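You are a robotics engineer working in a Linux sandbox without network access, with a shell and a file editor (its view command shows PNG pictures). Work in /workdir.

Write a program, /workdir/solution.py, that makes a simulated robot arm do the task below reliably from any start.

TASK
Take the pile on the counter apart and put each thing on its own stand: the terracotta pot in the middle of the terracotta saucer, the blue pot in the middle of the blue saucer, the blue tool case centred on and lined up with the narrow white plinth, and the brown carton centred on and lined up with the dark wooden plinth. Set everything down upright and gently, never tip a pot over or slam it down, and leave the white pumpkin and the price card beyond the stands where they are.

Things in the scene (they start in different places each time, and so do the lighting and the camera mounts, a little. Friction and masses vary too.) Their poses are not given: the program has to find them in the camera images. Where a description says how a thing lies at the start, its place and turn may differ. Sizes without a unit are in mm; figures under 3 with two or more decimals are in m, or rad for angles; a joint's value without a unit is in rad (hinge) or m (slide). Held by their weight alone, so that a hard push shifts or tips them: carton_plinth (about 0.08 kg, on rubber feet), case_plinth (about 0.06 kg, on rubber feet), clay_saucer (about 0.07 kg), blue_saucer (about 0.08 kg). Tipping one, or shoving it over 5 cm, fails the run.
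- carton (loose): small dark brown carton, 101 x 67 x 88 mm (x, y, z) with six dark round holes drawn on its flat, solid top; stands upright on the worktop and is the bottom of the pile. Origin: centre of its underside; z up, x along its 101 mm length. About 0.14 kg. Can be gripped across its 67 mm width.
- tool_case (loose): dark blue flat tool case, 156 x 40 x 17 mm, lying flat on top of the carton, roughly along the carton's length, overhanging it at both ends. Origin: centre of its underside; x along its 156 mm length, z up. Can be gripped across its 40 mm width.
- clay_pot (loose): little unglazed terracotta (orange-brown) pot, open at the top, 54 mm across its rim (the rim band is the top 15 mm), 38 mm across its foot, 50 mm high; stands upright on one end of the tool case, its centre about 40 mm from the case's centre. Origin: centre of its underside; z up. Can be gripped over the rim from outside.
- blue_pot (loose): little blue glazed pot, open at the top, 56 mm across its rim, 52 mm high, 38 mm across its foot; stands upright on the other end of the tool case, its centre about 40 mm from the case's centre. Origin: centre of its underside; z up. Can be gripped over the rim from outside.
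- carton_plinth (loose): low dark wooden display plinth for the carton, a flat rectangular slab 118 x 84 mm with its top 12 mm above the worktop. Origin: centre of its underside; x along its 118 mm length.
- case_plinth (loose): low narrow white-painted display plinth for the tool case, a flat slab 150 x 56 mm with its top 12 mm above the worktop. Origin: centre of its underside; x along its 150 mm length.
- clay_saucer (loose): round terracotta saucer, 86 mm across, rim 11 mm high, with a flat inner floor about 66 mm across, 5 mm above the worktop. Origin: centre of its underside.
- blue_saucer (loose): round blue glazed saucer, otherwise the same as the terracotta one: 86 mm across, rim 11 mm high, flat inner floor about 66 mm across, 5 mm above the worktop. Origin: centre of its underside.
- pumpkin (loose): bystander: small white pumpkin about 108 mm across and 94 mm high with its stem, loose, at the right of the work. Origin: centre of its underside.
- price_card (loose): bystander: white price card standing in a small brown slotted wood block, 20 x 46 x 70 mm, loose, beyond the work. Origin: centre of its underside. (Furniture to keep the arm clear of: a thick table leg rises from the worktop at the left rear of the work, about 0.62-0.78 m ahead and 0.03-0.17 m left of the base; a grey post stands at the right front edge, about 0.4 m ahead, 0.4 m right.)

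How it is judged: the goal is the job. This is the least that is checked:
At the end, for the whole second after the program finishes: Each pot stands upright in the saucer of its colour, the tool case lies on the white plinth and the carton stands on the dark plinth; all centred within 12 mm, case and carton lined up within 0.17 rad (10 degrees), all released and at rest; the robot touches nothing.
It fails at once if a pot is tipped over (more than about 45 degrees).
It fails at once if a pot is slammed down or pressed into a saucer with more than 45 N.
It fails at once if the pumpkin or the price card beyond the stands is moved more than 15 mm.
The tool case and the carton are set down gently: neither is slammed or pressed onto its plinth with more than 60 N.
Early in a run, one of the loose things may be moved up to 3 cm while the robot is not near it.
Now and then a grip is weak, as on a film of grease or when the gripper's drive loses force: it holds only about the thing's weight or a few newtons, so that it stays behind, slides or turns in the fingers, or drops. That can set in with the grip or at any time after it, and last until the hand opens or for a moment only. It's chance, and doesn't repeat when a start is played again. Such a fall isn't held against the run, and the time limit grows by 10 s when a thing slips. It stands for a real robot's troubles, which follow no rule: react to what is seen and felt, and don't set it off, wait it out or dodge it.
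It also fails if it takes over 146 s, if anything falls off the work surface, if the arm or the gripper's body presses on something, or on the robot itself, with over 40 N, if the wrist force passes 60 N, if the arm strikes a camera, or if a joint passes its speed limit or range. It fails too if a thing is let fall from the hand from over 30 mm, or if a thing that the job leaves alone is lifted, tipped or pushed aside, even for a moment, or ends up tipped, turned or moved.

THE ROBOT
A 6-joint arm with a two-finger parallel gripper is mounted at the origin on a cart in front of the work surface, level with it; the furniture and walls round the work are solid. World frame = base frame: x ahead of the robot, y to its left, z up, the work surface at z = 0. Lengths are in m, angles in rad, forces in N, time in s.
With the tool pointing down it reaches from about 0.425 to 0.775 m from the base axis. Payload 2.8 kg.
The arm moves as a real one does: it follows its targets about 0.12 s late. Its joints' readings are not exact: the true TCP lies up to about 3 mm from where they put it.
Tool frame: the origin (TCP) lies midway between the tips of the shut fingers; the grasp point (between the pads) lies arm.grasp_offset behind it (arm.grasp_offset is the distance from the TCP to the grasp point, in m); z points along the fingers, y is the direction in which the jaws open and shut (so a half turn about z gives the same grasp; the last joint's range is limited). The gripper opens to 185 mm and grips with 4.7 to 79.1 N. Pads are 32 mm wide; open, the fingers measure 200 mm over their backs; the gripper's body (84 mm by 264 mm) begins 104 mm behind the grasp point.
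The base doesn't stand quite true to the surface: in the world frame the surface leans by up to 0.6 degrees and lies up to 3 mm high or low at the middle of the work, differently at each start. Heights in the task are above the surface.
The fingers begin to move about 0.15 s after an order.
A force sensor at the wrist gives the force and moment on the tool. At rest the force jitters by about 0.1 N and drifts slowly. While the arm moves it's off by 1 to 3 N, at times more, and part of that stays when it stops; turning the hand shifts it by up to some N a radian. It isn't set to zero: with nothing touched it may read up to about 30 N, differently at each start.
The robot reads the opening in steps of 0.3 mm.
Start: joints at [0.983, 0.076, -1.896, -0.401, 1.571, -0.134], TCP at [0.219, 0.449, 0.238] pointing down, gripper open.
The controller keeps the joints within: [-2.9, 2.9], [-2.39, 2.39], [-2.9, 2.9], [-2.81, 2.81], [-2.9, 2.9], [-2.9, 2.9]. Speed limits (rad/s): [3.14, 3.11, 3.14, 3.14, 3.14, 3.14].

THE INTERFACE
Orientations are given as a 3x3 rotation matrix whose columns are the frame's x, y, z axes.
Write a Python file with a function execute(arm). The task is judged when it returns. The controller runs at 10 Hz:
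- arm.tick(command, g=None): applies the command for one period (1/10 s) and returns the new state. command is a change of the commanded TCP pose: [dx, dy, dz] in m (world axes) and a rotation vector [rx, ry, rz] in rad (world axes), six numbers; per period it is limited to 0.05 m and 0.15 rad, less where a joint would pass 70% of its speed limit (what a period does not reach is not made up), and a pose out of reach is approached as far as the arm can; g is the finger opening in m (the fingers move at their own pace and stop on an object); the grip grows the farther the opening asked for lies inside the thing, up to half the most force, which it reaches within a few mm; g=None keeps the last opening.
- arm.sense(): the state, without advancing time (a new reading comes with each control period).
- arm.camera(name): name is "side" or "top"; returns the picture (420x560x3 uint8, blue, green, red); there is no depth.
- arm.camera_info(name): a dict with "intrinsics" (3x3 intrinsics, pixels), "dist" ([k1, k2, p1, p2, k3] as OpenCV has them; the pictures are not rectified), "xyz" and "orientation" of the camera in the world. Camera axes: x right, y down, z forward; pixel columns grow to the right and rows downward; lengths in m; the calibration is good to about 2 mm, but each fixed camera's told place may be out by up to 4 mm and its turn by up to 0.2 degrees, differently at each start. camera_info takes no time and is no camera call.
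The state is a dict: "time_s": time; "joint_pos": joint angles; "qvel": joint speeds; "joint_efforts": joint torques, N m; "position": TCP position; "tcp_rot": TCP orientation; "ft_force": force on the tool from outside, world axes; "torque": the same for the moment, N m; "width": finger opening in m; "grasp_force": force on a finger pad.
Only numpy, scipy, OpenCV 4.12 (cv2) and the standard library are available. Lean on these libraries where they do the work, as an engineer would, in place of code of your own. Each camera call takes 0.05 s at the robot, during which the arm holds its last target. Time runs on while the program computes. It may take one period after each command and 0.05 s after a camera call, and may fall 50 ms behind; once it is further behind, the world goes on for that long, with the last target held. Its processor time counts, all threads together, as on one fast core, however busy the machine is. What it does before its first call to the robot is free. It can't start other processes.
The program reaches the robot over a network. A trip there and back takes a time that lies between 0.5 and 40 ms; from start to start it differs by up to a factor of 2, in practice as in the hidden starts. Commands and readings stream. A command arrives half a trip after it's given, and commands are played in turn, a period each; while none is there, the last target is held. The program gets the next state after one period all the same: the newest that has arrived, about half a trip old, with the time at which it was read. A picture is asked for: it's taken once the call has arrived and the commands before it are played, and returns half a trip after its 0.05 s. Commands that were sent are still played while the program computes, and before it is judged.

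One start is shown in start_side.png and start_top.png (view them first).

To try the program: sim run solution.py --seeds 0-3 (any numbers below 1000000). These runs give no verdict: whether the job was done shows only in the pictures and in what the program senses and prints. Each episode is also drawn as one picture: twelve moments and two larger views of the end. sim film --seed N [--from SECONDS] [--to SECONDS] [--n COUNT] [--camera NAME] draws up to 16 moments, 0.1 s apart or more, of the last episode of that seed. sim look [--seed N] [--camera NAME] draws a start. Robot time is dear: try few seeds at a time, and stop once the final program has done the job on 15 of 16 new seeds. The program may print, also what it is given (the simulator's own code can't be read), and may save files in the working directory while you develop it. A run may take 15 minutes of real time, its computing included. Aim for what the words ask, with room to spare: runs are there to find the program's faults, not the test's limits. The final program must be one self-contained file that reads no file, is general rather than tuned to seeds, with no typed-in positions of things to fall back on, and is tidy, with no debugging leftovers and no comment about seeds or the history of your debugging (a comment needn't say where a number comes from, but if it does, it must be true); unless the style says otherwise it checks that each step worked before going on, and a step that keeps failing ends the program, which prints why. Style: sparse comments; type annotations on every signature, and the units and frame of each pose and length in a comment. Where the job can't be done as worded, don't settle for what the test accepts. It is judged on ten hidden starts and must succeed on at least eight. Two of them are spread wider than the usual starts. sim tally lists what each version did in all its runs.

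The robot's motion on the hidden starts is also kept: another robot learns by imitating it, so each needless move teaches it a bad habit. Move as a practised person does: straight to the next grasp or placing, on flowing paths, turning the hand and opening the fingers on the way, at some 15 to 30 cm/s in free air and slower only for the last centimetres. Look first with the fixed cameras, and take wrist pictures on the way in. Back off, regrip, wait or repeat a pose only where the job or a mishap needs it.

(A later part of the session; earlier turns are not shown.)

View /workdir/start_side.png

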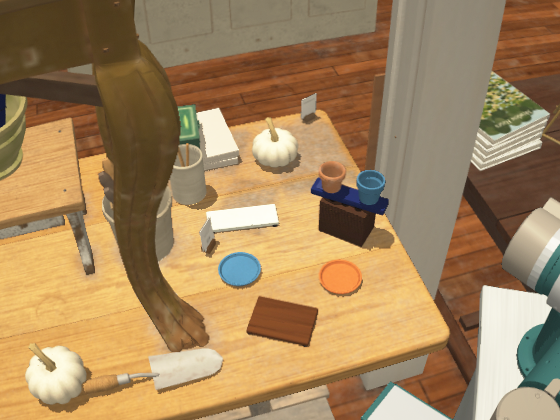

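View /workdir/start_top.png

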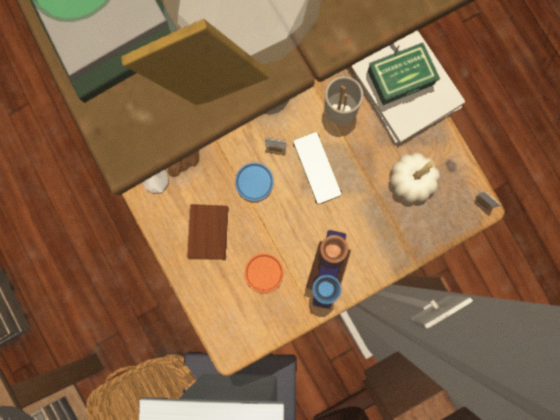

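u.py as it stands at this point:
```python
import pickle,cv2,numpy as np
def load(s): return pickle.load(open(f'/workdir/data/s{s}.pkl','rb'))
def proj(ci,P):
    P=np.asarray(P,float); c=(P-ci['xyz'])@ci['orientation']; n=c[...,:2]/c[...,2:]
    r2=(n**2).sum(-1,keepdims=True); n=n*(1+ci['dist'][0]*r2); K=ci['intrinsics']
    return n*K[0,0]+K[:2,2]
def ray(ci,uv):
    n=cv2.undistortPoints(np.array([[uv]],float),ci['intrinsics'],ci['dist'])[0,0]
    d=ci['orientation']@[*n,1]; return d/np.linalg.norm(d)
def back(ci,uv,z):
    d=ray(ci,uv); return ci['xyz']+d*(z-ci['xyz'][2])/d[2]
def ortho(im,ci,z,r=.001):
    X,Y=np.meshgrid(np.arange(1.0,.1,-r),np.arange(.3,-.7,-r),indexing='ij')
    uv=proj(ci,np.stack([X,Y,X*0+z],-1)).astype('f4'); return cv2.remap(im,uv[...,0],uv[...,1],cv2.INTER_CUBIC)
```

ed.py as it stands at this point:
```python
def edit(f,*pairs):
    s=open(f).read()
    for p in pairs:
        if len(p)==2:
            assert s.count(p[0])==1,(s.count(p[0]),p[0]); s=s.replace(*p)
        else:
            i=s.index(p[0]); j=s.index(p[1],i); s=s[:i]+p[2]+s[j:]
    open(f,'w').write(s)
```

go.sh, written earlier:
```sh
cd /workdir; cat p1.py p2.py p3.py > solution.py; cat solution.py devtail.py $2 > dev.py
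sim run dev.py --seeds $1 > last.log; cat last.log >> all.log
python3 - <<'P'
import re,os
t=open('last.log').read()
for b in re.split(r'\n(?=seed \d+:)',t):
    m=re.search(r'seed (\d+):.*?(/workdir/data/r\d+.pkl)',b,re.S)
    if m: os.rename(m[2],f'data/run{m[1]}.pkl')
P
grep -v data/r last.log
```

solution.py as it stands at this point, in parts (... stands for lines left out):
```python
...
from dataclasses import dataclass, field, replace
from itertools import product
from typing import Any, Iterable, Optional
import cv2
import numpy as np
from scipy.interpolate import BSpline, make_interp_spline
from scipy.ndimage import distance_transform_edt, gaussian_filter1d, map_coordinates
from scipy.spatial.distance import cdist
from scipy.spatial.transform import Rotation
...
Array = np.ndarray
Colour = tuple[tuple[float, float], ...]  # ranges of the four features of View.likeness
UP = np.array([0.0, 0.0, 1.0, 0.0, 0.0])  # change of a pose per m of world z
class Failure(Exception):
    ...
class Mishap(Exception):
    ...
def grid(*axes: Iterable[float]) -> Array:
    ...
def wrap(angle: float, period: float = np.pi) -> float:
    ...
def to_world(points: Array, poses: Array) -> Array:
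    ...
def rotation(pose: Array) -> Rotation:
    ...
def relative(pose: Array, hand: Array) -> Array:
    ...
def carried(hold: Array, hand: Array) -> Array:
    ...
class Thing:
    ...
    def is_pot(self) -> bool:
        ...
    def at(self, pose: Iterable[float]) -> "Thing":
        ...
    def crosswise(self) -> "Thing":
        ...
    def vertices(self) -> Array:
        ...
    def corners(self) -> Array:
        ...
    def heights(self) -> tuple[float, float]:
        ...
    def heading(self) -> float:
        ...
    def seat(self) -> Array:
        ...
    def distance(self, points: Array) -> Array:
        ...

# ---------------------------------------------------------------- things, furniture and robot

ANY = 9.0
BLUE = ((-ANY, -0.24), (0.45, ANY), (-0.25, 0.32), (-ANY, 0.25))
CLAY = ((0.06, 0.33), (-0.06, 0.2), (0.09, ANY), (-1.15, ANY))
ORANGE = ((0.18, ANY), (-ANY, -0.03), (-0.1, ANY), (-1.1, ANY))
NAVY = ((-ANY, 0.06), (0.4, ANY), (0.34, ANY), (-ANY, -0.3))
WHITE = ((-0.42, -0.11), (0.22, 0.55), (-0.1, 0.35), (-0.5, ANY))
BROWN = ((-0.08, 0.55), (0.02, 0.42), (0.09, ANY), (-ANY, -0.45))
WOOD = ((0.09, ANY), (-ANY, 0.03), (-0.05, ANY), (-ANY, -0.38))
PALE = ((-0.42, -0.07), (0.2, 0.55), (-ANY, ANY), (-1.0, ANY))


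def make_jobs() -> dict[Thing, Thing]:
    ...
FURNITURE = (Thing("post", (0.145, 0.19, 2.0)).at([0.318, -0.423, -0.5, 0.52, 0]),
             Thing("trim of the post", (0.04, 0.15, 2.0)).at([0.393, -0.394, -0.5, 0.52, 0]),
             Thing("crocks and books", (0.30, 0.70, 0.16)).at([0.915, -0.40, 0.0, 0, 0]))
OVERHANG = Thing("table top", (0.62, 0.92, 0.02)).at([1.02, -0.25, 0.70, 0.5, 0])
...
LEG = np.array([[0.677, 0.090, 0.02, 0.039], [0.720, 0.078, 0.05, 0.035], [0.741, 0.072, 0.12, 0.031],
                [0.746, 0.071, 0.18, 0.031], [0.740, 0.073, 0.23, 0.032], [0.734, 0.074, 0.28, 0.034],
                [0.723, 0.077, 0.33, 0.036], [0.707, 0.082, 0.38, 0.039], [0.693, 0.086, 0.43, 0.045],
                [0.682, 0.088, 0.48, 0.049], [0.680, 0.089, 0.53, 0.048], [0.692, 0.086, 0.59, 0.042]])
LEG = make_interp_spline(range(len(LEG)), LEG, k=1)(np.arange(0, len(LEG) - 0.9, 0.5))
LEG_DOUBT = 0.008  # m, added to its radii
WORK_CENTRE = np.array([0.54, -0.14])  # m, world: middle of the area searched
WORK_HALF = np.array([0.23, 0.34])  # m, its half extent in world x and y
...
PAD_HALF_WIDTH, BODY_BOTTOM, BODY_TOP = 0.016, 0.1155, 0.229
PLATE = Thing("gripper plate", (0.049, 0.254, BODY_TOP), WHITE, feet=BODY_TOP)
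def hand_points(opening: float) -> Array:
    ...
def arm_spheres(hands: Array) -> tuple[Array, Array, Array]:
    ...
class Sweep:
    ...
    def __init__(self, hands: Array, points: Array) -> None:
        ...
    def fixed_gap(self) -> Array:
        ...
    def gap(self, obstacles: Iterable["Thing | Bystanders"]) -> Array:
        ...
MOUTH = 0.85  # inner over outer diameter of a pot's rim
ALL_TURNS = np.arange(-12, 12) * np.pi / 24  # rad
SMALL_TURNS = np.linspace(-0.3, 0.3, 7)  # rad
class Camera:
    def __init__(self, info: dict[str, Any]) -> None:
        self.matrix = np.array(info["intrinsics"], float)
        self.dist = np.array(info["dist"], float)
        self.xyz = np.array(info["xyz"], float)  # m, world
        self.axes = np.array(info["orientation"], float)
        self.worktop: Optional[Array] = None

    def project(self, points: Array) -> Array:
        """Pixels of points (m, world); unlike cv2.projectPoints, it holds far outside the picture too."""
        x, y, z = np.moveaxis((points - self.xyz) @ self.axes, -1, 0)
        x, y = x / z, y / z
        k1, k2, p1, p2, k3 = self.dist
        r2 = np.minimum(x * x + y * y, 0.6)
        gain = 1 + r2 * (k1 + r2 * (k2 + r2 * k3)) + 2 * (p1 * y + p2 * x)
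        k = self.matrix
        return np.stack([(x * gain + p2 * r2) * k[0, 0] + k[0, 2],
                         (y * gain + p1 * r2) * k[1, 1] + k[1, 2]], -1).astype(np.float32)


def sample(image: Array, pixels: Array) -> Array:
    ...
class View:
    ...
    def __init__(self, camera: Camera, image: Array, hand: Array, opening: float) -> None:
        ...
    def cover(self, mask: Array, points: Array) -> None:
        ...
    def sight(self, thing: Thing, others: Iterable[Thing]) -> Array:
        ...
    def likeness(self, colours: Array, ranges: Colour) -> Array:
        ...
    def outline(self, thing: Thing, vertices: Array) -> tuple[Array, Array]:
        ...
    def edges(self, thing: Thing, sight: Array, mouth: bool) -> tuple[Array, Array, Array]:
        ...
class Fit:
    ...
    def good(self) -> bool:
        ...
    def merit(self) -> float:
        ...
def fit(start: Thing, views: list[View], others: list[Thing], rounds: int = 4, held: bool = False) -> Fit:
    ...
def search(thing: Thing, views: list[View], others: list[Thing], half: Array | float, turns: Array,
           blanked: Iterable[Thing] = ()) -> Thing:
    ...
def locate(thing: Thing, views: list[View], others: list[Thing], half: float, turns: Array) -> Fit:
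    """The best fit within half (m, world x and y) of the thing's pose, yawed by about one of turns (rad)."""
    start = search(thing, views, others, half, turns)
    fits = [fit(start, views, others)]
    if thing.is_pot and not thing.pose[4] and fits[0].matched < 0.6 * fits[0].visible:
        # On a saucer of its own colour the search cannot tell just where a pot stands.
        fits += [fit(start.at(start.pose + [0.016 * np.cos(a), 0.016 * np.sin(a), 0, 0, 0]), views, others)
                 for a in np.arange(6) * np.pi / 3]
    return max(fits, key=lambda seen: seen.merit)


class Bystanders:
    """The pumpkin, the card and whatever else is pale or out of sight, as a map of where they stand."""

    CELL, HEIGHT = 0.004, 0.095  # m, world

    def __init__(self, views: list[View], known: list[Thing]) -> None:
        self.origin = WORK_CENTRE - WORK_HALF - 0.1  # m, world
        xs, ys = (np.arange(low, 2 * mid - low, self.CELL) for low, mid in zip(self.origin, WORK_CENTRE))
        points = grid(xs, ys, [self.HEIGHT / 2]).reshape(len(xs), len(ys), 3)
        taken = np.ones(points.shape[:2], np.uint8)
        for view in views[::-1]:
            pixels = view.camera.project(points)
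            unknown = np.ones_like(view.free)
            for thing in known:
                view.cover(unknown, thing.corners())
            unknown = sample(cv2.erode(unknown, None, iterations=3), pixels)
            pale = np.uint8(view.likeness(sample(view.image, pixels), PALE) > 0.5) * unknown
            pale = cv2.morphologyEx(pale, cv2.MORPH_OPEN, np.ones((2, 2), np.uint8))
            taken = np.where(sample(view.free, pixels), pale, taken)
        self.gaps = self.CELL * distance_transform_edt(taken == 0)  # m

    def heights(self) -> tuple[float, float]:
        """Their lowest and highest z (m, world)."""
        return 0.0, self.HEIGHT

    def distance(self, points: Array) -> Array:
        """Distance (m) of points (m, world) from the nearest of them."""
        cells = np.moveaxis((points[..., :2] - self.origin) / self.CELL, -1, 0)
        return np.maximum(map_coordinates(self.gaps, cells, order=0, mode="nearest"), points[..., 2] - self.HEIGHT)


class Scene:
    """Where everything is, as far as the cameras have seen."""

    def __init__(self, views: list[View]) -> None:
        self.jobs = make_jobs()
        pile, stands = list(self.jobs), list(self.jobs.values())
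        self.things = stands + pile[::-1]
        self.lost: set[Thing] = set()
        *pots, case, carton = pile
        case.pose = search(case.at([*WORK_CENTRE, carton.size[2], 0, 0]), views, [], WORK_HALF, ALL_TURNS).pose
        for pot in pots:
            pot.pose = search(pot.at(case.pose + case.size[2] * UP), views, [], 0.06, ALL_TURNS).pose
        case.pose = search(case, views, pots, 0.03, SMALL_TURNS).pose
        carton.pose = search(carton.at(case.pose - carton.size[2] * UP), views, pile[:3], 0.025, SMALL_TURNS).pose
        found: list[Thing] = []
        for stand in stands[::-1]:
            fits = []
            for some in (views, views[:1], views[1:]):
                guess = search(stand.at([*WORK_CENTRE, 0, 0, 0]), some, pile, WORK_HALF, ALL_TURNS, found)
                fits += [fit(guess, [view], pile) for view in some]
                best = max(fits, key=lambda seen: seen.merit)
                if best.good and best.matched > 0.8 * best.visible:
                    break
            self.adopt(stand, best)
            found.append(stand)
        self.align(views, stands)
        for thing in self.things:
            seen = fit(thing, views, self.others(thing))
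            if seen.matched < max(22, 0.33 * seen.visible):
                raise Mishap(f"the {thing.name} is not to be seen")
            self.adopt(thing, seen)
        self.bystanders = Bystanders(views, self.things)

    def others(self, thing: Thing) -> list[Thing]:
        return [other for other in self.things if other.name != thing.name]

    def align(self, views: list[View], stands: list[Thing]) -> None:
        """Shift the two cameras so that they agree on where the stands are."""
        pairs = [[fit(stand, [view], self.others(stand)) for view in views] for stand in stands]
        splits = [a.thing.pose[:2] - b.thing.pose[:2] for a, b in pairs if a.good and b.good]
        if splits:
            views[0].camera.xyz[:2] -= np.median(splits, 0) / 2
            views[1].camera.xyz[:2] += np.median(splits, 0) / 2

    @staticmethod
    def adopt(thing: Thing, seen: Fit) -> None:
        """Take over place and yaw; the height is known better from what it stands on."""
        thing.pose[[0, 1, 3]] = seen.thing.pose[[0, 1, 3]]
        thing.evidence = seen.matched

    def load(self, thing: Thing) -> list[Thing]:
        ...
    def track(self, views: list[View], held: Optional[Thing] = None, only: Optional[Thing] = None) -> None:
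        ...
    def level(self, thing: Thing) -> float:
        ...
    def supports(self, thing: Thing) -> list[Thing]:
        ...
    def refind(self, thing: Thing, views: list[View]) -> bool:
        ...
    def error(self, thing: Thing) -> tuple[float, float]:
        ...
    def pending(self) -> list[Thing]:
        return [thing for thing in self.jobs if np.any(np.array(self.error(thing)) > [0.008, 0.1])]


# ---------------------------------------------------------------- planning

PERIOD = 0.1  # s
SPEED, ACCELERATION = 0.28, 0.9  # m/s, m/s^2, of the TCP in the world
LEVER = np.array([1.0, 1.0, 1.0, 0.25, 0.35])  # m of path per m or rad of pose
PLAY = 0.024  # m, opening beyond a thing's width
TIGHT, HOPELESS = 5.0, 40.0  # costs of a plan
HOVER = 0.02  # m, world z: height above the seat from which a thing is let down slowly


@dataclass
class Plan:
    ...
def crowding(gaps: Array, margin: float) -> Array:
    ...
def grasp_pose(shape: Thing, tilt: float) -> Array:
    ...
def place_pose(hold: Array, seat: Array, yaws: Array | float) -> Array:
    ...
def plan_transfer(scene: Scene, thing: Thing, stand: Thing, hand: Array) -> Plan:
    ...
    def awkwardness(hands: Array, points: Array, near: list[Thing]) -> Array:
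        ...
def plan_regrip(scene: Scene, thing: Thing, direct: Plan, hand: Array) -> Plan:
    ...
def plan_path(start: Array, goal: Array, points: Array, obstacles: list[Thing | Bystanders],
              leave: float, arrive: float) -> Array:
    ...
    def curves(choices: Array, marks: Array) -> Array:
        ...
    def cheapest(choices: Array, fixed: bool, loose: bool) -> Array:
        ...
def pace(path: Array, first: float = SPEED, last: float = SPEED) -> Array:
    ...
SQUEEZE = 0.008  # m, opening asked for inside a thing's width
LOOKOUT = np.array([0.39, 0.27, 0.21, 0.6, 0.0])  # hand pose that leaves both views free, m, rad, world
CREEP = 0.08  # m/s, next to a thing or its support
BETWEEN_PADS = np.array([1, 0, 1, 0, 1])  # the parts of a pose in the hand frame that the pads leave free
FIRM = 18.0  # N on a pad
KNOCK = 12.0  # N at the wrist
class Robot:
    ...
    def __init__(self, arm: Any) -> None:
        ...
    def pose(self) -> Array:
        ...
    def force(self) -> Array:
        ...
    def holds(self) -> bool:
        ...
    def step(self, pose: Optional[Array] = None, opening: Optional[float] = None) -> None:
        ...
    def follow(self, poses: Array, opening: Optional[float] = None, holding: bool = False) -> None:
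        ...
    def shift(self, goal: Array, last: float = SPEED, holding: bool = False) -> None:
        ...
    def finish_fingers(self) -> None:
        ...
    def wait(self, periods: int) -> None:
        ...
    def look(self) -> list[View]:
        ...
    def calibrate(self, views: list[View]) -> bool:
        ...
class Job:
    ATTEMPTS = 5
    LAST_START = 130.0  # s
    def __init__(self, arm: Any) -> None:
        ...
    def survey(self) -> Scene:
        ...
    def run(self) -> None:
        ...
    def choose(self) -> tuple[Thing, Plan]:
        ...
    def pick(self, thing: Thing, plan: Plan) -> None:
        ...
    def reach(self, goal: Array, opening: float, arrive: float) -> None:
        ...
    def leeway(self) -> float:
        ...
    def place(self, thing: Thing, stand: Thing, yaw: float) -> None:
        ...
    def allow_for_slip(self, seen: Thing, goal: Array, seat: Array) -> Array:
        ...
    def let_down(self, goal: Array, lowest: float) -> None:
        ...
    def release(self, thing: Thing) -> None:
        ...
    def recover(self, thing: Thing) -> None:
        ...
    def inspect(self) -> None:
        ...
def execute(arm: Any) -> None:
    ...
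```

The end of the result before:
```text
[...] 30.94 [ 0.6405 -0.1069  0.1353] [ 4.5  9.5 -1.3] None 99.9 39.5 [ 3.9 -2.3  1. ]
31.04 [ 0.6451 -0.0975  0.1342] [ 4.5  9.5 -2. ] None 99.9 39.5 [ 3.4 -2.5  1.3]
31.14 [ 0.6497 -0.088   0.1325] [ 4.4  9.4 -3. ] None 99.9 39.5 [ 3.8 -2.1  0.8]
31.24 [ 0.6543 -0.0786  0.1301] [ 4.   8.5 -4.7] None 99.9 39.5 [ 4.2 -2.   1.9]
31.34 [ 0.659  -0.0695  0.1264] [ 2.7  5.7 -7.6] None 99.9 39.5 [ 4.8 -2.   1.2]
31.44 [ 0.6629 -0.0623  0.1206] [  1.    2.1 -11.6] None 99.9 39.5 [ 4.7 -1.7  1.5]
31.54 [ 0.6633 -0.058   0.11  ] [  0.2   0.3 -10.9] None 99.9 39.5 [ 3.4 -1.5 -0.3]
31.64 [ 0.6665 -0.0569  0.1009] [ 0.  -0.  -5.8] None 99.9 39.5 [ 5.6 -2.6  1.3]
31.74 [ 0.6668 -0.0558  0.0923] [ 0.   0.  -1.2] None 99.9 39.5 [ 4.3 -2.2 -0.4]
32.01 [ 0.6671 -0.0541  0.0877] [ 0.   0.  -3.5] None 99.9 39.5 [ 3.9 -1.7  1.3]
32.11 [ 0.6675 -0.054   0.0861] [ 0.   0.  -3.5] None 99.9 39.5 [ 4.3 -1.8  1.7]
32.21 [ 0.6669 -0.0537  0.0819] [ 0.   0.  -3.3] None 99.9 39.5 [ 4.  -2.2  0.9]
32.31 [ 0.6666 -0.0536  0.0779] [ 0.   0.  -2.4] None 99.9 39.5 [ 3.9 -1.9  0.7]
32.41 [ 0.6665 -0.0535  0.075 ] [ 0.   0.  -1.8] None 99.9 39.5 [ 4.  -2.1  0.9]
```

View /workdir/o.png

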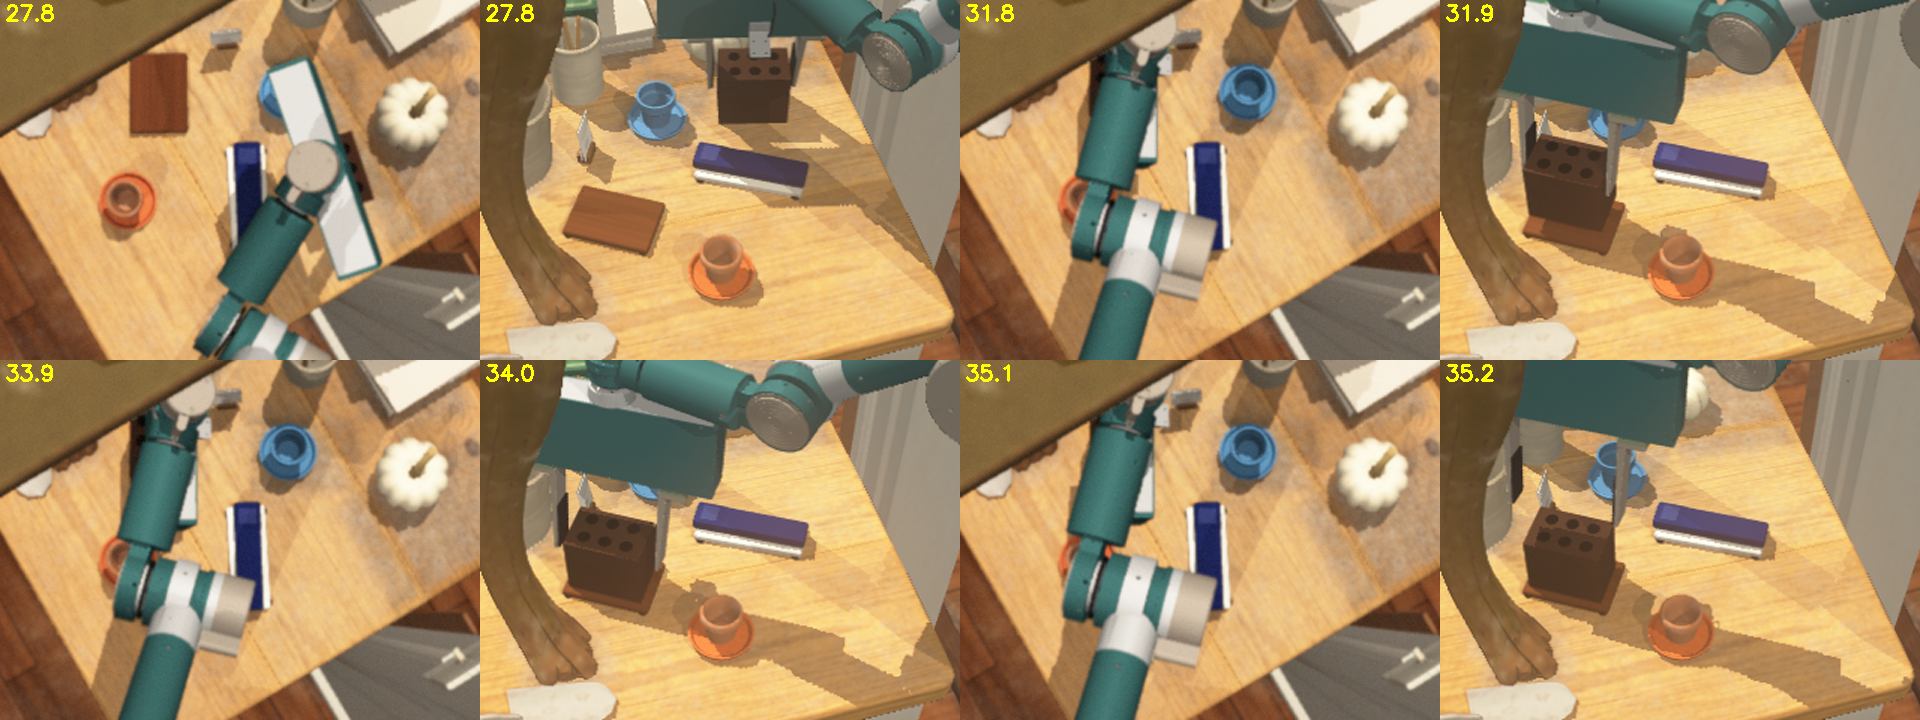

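```bash
cd /workdir; set -e; cat > t4.py <<'E'
from solution import *
from u import load
np.set_printoptions(precision=1,suppress=True,linewidth=200)
E=[]
for s in range(64):
    d=load(s); V=[View(Camera(d[n][1]),d[n][0],np.array([.219,.449,.238,1.117,0]),.185) for n in('top','side')]; sc=Scene(V)
    E.append([(f.thing.pose-a.pose)[[0,1,3]]*1000 if (f:=fit(a,V[1:],sc.others(a))).good else np.zeros(3) for a in sc.things])
E=np.array(E); print('mean\n',E.mean(0).T,'\nstd\n',E.std(0).T,'\nmax\n',abs(E).max(0).T)
E
python3 t4.py; python3 - <<'E'
from ed import edit
edit('p1.py',("NAVY = ((-ANY, 0.06), (0.4, ANY)","NAVY = ((-ANY, 0.14), (0.38, ANY)"))
edit('p2.py',("        self.worktop: O","        self.lean = np.zeros(2)  # slope of the worktop along world x and y\n        self.worktop: O"),
("        x, y, z = np.moveaxis((points - self.xyz) @ self.axes, -1, 0)\n","        rays = points - self.xyz\n        rays[..., 2] += (points[..., :2] - WORK_CENTRE) @ self.lean\n        x, y, z = np.moveaxis(rays @ self.axes, -1, 0)\n"),
("    def align(","    @staticmethod",'''    def align(self, views: list[View]) -> None:
        """Shift the two cameras and lean the worktop so that they agree on where the things are."""
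        rows, splits = [], []
        for thing in self.things:
            a, b = (fit(thing, [view], self.others(thing)) for view in views)
            if a.good and b.good:
                slants = [(thing.pose[:2] - view.camera.xyz[:2]) / view.camera.xyz[2] for view in views]
                rows.append(np.c_[np.eye(2), np.outer(slants[0] - slants[1], thing.pose[:2] - WORK_CENTRE)])
                splits.append(a.thing.pose[:2] - b.thing.pose[:2])
        damping = np.diag([0.01, 0.01, 0.15, 0.15])
        answer = np.linalg.lstsq(np.vstack([*rows, damping]), np.concatenate([*splits, np.zeros(4)]), rcond=None)[0]
        for view, sign in zip(views, (-1, 1)):
            view.camera.xyz[:2] += sign * answer[:2] / 2
            view.camera.lean += answer[2:]

'''),("self.align(views, stands)","self.align(views)"))
edit('p3.py',("0.25, 0.35]","0.2, 0.35]"))
E
cat p1.py p2.py p3.py > solution.py; python3 t4.py
cat > inj.py <<'E'

_place=Job.place; _tick=W.tick; INJ={'n':0,'left':None}
def place(self,thing,*a):
    w=self.robot.arm; h=int(w.pics[0][1].astype(int).sum()); INJ['n']+=1
    if INJ['n']==WHICH[h%len(WHICH)]: INJ['left']=7+h//7%9; print('INJECT',thing.name,INJ['left'])
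    return _place(self,thing,*a)
def tick(s,c,g=None):
    if INJ['left'] is not None:
        INJ['left']-=1
        if INJ['left']==2: INJ['w']=s.log[-1][0]['width']; g=INJ['w']+.004
        if INJ['left']==0: g=INJ['w']-.007; INJ['left']=None
    return _tick(s,c,g)
Job.place=place; W.tick=tick
WHICH=[1,2,1,2,3,4]
E
time bash go.sh 100-105 inj.py
```

```text
mean
 [[ 0.1  0.1 -0.1 -0.2  0.3  0.1 -0.2  0. ]
 [-0.2 -0.3  0.   0.6 -1.6 -2.6  0.3 -0.2]
 [ 0.   0.   0.4  0.7  2.2  0.2 -0.  -0. ]] 
std
 [[0.4 0.3 0.4 0.3 0.3 0.4 0.3 0.4]
 [1.1 1.  1.1 1.  1.2 1.  1.1 1.3]
 [0.  0.  4.9 3.4 9.6 3.7 0.  0. ]] 
max
 [[ 1.4  1.2  1.4  1.3  1.3  1.   1.2  1. ]
 [ 4.1  3.5  3.4  3.6  4.2  4.6  3.   3.6]
 [ 0.   0.  15.8 10.9 31.7  9.4  0.   0. ]]
mean
 [[ 0.   0.1 -0.  -0.1  0.2  0.1 -0.3 -0. ]
 [ 0.2 -0.   0.4  0.8 -1.  -1.9  1.   0.5]
 [ 0.   0.   0.1  0.5  1.9  0.  -0.  -0. ]] 
std
 [[ 0.4  0.4  0.5  0.3  0.3  0.3  0.3  0.3]
 [ 1.   0.8  1.   0.8  0.8  0.5  0.6  0.7]
 [ 0.   0.   5.   3.2 10.4  3.3  0.   0. ]] 
max
 [[ 1.2  1.2  1.8  1.1  0.8  0.6  0.9  0.8]
 [ 2.9  2.   2.5  3.   2.5  3.1  2.   1.9]
 [ 0.   0.  15.6 10.2 35.   8.1  0.   0. ]]
seed 100: ran (44.6 s, 2.88 s of it while the program computed)
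  peaks (forces smoothed over 0.04 s; joint_speed as a share of its limit): {'wrist_N': 14.0, 'joint_speed': 0.53}
  printed:
    0.0 pick terracotta pot cost 0.2 [ 0.466 -0.289  0.132  0.2    0.1  ] w 0.054 terracotta saucer
    4.3 calib True [ 1.3 -2.7 -0.1]
    4.3 track [('terracotta saucer', [-18.0, 8.0, -0.0], 126)] 
    INJECT terracotta pot 9
    terracotta pot: it slipped out of the fingers
    7.0 RECOVER
    7.5 track [] LOST terracotta pot
    8.6 track [] LOST terracotta pot
    8.6 LOOKOUT
    11.3 track [] LOST terracotta pot
    11.3 refind terracotta pot True [ 0.405 -0.252  0.019  1.239  1.361] 40
    11.3 pick blue pot cost 0.5 [ 0.543 -0.298  0.135  0.6    0.3  ] w 0.056 blue saucer
    16.3 track [('terracotta pot', [3.0, 2.0, 82.0], 44)] 
    20.1   down [ 0.459 -0.05   0.036  0.6    0.297] G 40 dz 1.0 Fmax 5.3
    20.4 track [('terracotta pot', [-2.0, -3.0, -35.0], 51)] 
    20.4 pick tool case cost 0.4 [ 0.506 -0.292  0.092 -0.108  0.   ] w 0.04 white plinth
    26.7   down [ 0.445 -0.149  0.018 -0.028 -0.004] G 40 dz -0.1 Fmax 10.1
    27.0 pick carton cost 0.3 [ 0.502 -0.294  0.054 -0.081  0.   ] w 0.067 dark plinth
    33.1   down [ 0.623 -0.179  0.068  0.346 -0.004] G 34 dz -1.7 Fmax 4.3
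    33.4 pick terracotta pot cost 3.4 [ 0.415 -0.219  0.016  1.344  0.6  ] w 0.054 terracotta saucer
    41.7   down [ 0.581 -0.039  0.043  0.6   -0.762] G 40 dz -3.9 Fmax 4.9
    terracotta pot: on its stand, 1.0 mm and 0.00 rad off
    blue pot: on its stand, 1.9 mm and 0.00 rad off
    tool case: on its stand, 2.8 mm and 0.00 rad off
    carton: on its stand, 0.9 mm and 0.00 rad off
seed 101: ran (22.59 s, 2.45 s of it while the program computed)
  peaks (forces smoothed over 0.04 s; joint_speed as a share of its limit): {'wrist_N': 8.07, 'joint_speed': 0.33}
  printed:
    0.0 pick terracotta pot cost 0.1 [ 0.701 -0.13   0.132  0.2    0.   ] w 0.054 terracotta saucer
    4.5 calib True [ 0.8 -0.9  2.4]
    4.5 track [('white plinth', [-24.0, -16.0, -2.0], 174)] 
    INJECT terracotta pot 14
    terracotta pot: it slipped out of the fingers
    7.9 RECOVER
    8.4 track [('terracotta saucer', [7.0, 9.0, -0.0], 43), ('terracotta pot', [7.0, 9.0, 0.0], 0)] LOST terracotta pot
    9.4 track [] LOST terracotta pot
    9.4 LOOKOUT
    12.4 track [] LOST terracotta pot
    12.4 refind terracotta pot True [ 0.562 -0.17   0.019  0.489  1.361] 65
    12.4 pick blue pot cost 0.0 [ 0.627 -0.157  0.134  0.     0.   ] w 0.056 blue saucer
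    20.5   down [ 0.517 -0.129  0.036  0.    -0.003] G 40 dz -0.4 Fmax 5.5
    Stopped: the arm has no room to move the terracotta pot
seed 102: stopped at 30.83 s: the force at the wrist passed 60 N (30.83 s, 1.23 s of it while the program computed)
  peaks (forces smoothed over 0.04 s; joint_speed as a share of its limit): {'wrist_N': 62.38, 'joint_speed': 0.4}
  printed:
    0.0 pick blue pot cost 0.1 [ 0.643 -0.237  0.134  0.2    0.   ] w 0.056 blue saucer
    4.3 calib True [ 3.3 -2.6  0.9]
    4.3 track [('dark plinth', [-25.0, -5.0, 11.0], 70)] 
    5.6 track [('dark plinth', [3.0, 1.0, -18.0], 104)] 
    9.6   down [ 0.402 -0.156  0.035  0.2   -0.003] G 40 dz 1.2 Fmax 6.5
    9.9 pick terracotta pot cost 0.2 [ 0.564 -0.262  0.132  0.2    0.1  ] w 0.054 terracotta saucer
    16.2   down [0.432 0.02  0.034 0.2   0.097] G 40 dz 2.3 Fmax 13.1
    16.5 pick tool case cost 0.1 [ 0.605 -0.249  0.092  0.267  0.   ] w 0.04 white plinth
    22.9   down [ 0.584 -0.028  0.017  0.01  -0.003] G 40 dz 1.0 Fmax 2.4
    23.2 pick carton cost 2.6 [ 0.601 -0.248  0.054  0.268  0.2  ] w 0.067 dark plinth
    INJECT carton 15
    carton: the hand met something on its way
    28.1 RECOVER
    28.5   down [ 0.449 -0.302  0.068  0.139  0.191] G 7 dz 29.8 Fmax 5.5
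    28.8 track [('carton', [0.0, 23.0, 122.0], 48)] 
    28.8 pick carton cost 1.2 [ 0.442 -0.282  0.07   0.26   0.75 ] w 0.067 dark plinth
seed 103: ran (40.34 s, 1.49 s of it while the program computed)
  peaks (forces smoothed over 0.04 s; joint_speed as a share of its limit): {'wrist_N': 21.74, 'joint_speed': 0.31}
  printed:
    0.0 pick terracotta pot cost 0.2 [ 0.623 -0.084  0.132  0.8    0.   ] w 0.054 terracotta saucer
    4.0 calib True [-0.3  5.3  2.9]
    4.0 track [('blue saucer', [15.0, 21.0, 0.0], 65)] 
    8.8   down [ 0.532  0.032  0.033  0.8   -0.003] G 40 dz 0.4 Fmax 5.1
    9.1 pick blue pot cost 0.1 [ 0.547 -0.11   0.134  0.2    0.   ] w 0.056 blue saucer
    INJECT blue pot 14
    blue pot: the hand met something on its way
    13.7 RECOVER
    14.2 track [] LOST blue pot
    15.2 LOOKOUT
    18.2 track [('blue pot', [15.0, 3.0, -309.0], 109)] 
    18.2 pick tool case cost 0.1 [ 0.585 -0.096  0.092  0.308  0.   ] w 0.04 white plinth
    25.1   down [ 0.453 -0.194  0.018  0.241 -0.003] G 40 dz -1.0 Fmax 8.4
    25.4 pick carton cost 0.0 [ 0.583 -0.096  0.054  0.316  0.   ] w 0.067 dark plinth
    31.5   down [ 0.432 -0.087  0.068  0.197 -0.003] G 39 dz -1.3 Fmax 7.7
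    31.8 pick blue pot cost 0.0 [ 0.605 -0.239  0.034 -0.162  0.   ] w 0.056 blue saucer
    34.4 track [('carton', [1.0, -3.0, -10.0], 152)] 
    37.4   down [ 0.591 -0.242  0.036 -0.2   -0.002] G 40 dz -0.0 Fmax 6.1
    terracotta pot: on its stand, 2.1 mm and 0.00 rad off
    blue pot: on its stand, 2.7 mm and 0.00 rad off
    tool case: on its stand, 2.0 mm and 0.00 rad off
    carton: on its stand, 2.2 mm and 0.01 rad off
seed 104: ran (37.36 s, 2.23 s of it while the program computed)
  peaks (forces smoothed over 0.04 s; joint_speed as a share of its limit): {'wrist_N': 8.7, 'joint_speed': 0.33}
  printed:
    0.0 pick blue pot cost 0.1 [ 0.63  -0.147  0.134  0.     0.   ] w 0.056 blue saucer
    4.4 calib True [-1.8 -0.2  1.3]
    4.4 track [('terracotta saucer', [-6.0, -20.0, 0.0], 58)] 
    INJECT blue pot 13
    blue pot: it slipped out of the fingers
    7.7 RECOVER
    8.2 pick terracotta pot cost 0.2 [ 0.548 -0.136  0.132  0.     0.1  ] w 0.054 terracotta saucer
    14.0   down [ 0.641 -0.288  0.034  0.     0.096] G 40 dz -0.5 Fmax 4.2
    14.3 pick tool case cost 0.1 [ 0.589 -0.141  0.092 -0.122  0.   ] w 0.04 white plinth
    16.7 track [('blue pot', [-2.0, 22.0, -229.0], 37)] 
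    20.3   down [ 0.503  0.064  0.018  0.129 -0.004] G 40 dz 1.1 Fmax 5.5
    20.6 pick blue pot cost 0.0 [ 0.467 -0.06   0.034 -0.23   0.   ] w 0.056 blue saucer
    22.9 track [('tool case', [1.0, -3.0, 31.0], 109)] 
    blue pot: the fingers missed it
    23.3 RECOVER
    23.8 track [] LOST blue pot
    24.9 track [('blue pot', [-4.0, 0.0, -12.0], 23)] 
    24.9 pick blue pot cost 0.0 [ 0.463 -0.06   0.034 -0.242  0.   ] w 0.056 blue saucer
    blue pot: the fingers missed it
    26.9 RECOVER
    27.4 track [] LOST blue pot
    28.6 pick blue pot cost 0.0 [ 0.462 -0.06   0.034 -0.241  0.   ] w 0.056 blue saucer
    blue pot: the fingers missed it
    30.6 RECOVER
    31.1 track [] LOST blue pot
    32.2 pick blue pot cost 0.0 [ 0.461 -0.06   0.034 -0.253  0.   ] w 0.056 blue saucer
    blue pot: the fingers missed it
    34.1 RECOVER
    34.6 track [] LOST blue pot
    Stopped: the blue pot is not on its stand after 5 tries
seed 105: ran (31.52 s, 1.23 s of it while the program computed)
  peaks (forces smoothed over 0.04 s; joint_speed as a share of its limit): {'wrist_N': 11.09, 'joint_speed': 0.32}
  printed:
    0.0 pick terracotta pot cost 0.2 [ 0.612  0.028  0.132  0.2   -0.1  ] w 0.054 terracotta saucer
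    3.5 calib True [ 3.2 -0.6 -2. ]
    3.5 track [('terracotta saucer', [-3.0, -16.0, -0.0], 113)] 
    INJECT terracotta pot 8
    terracotta pot: it slipped out of the fingers
    6.4 RECOVER
    6.9 track [] LOST terracotta pot
    7.9 LOOKOUT
    10.6 track [('terracotta pot', [51.0, 15.0, 344.0], 97)] 
    10.6 pick blue pot cost 0.9 [ 0.538  0.025  0.135 -0.2   -0.45 ] w 0.056 blue saucer
    17.5   down [ 0.595 -0.333  0.038 -0.8   -0.455] G 40 dz 0.7 Fmax 3.4
    17.8 pick tool case cost 0.1 [0.572 0.027 0.092 0.01  0.   ] w 0.04 white plinth
    24.8   down [ 0.447 -0.102  0.017  0.236 -0.003] G 40 dz 0.4 Fmax 6.8
    25.1 pick carton cost 0.0 [0.568 0.027 0.054 0.059 0.   ] w 0.067 dark plinth
    carton: the grip went weak
    28.1 RECOVER
    Stopped: it found no support
seed 100 drawn, picture: /workdir/pics/film_93_100.png
seed 101 drawn, picture: /workdir/pics/film_93_101.png
seed 102 drawn, picture: /workdir/pics/film_93_102.png
seed 103 drawn, picture: /workdir/pics/film_93_103.png
seed 104 drawn, picture: /workdir/pics/film_93_104.png
seed 105 drawn, picture: /workdir/pics/film_93_105.png
6 run

real	4m33.423s
user	0m0.082s
sys	0m0.038s
```

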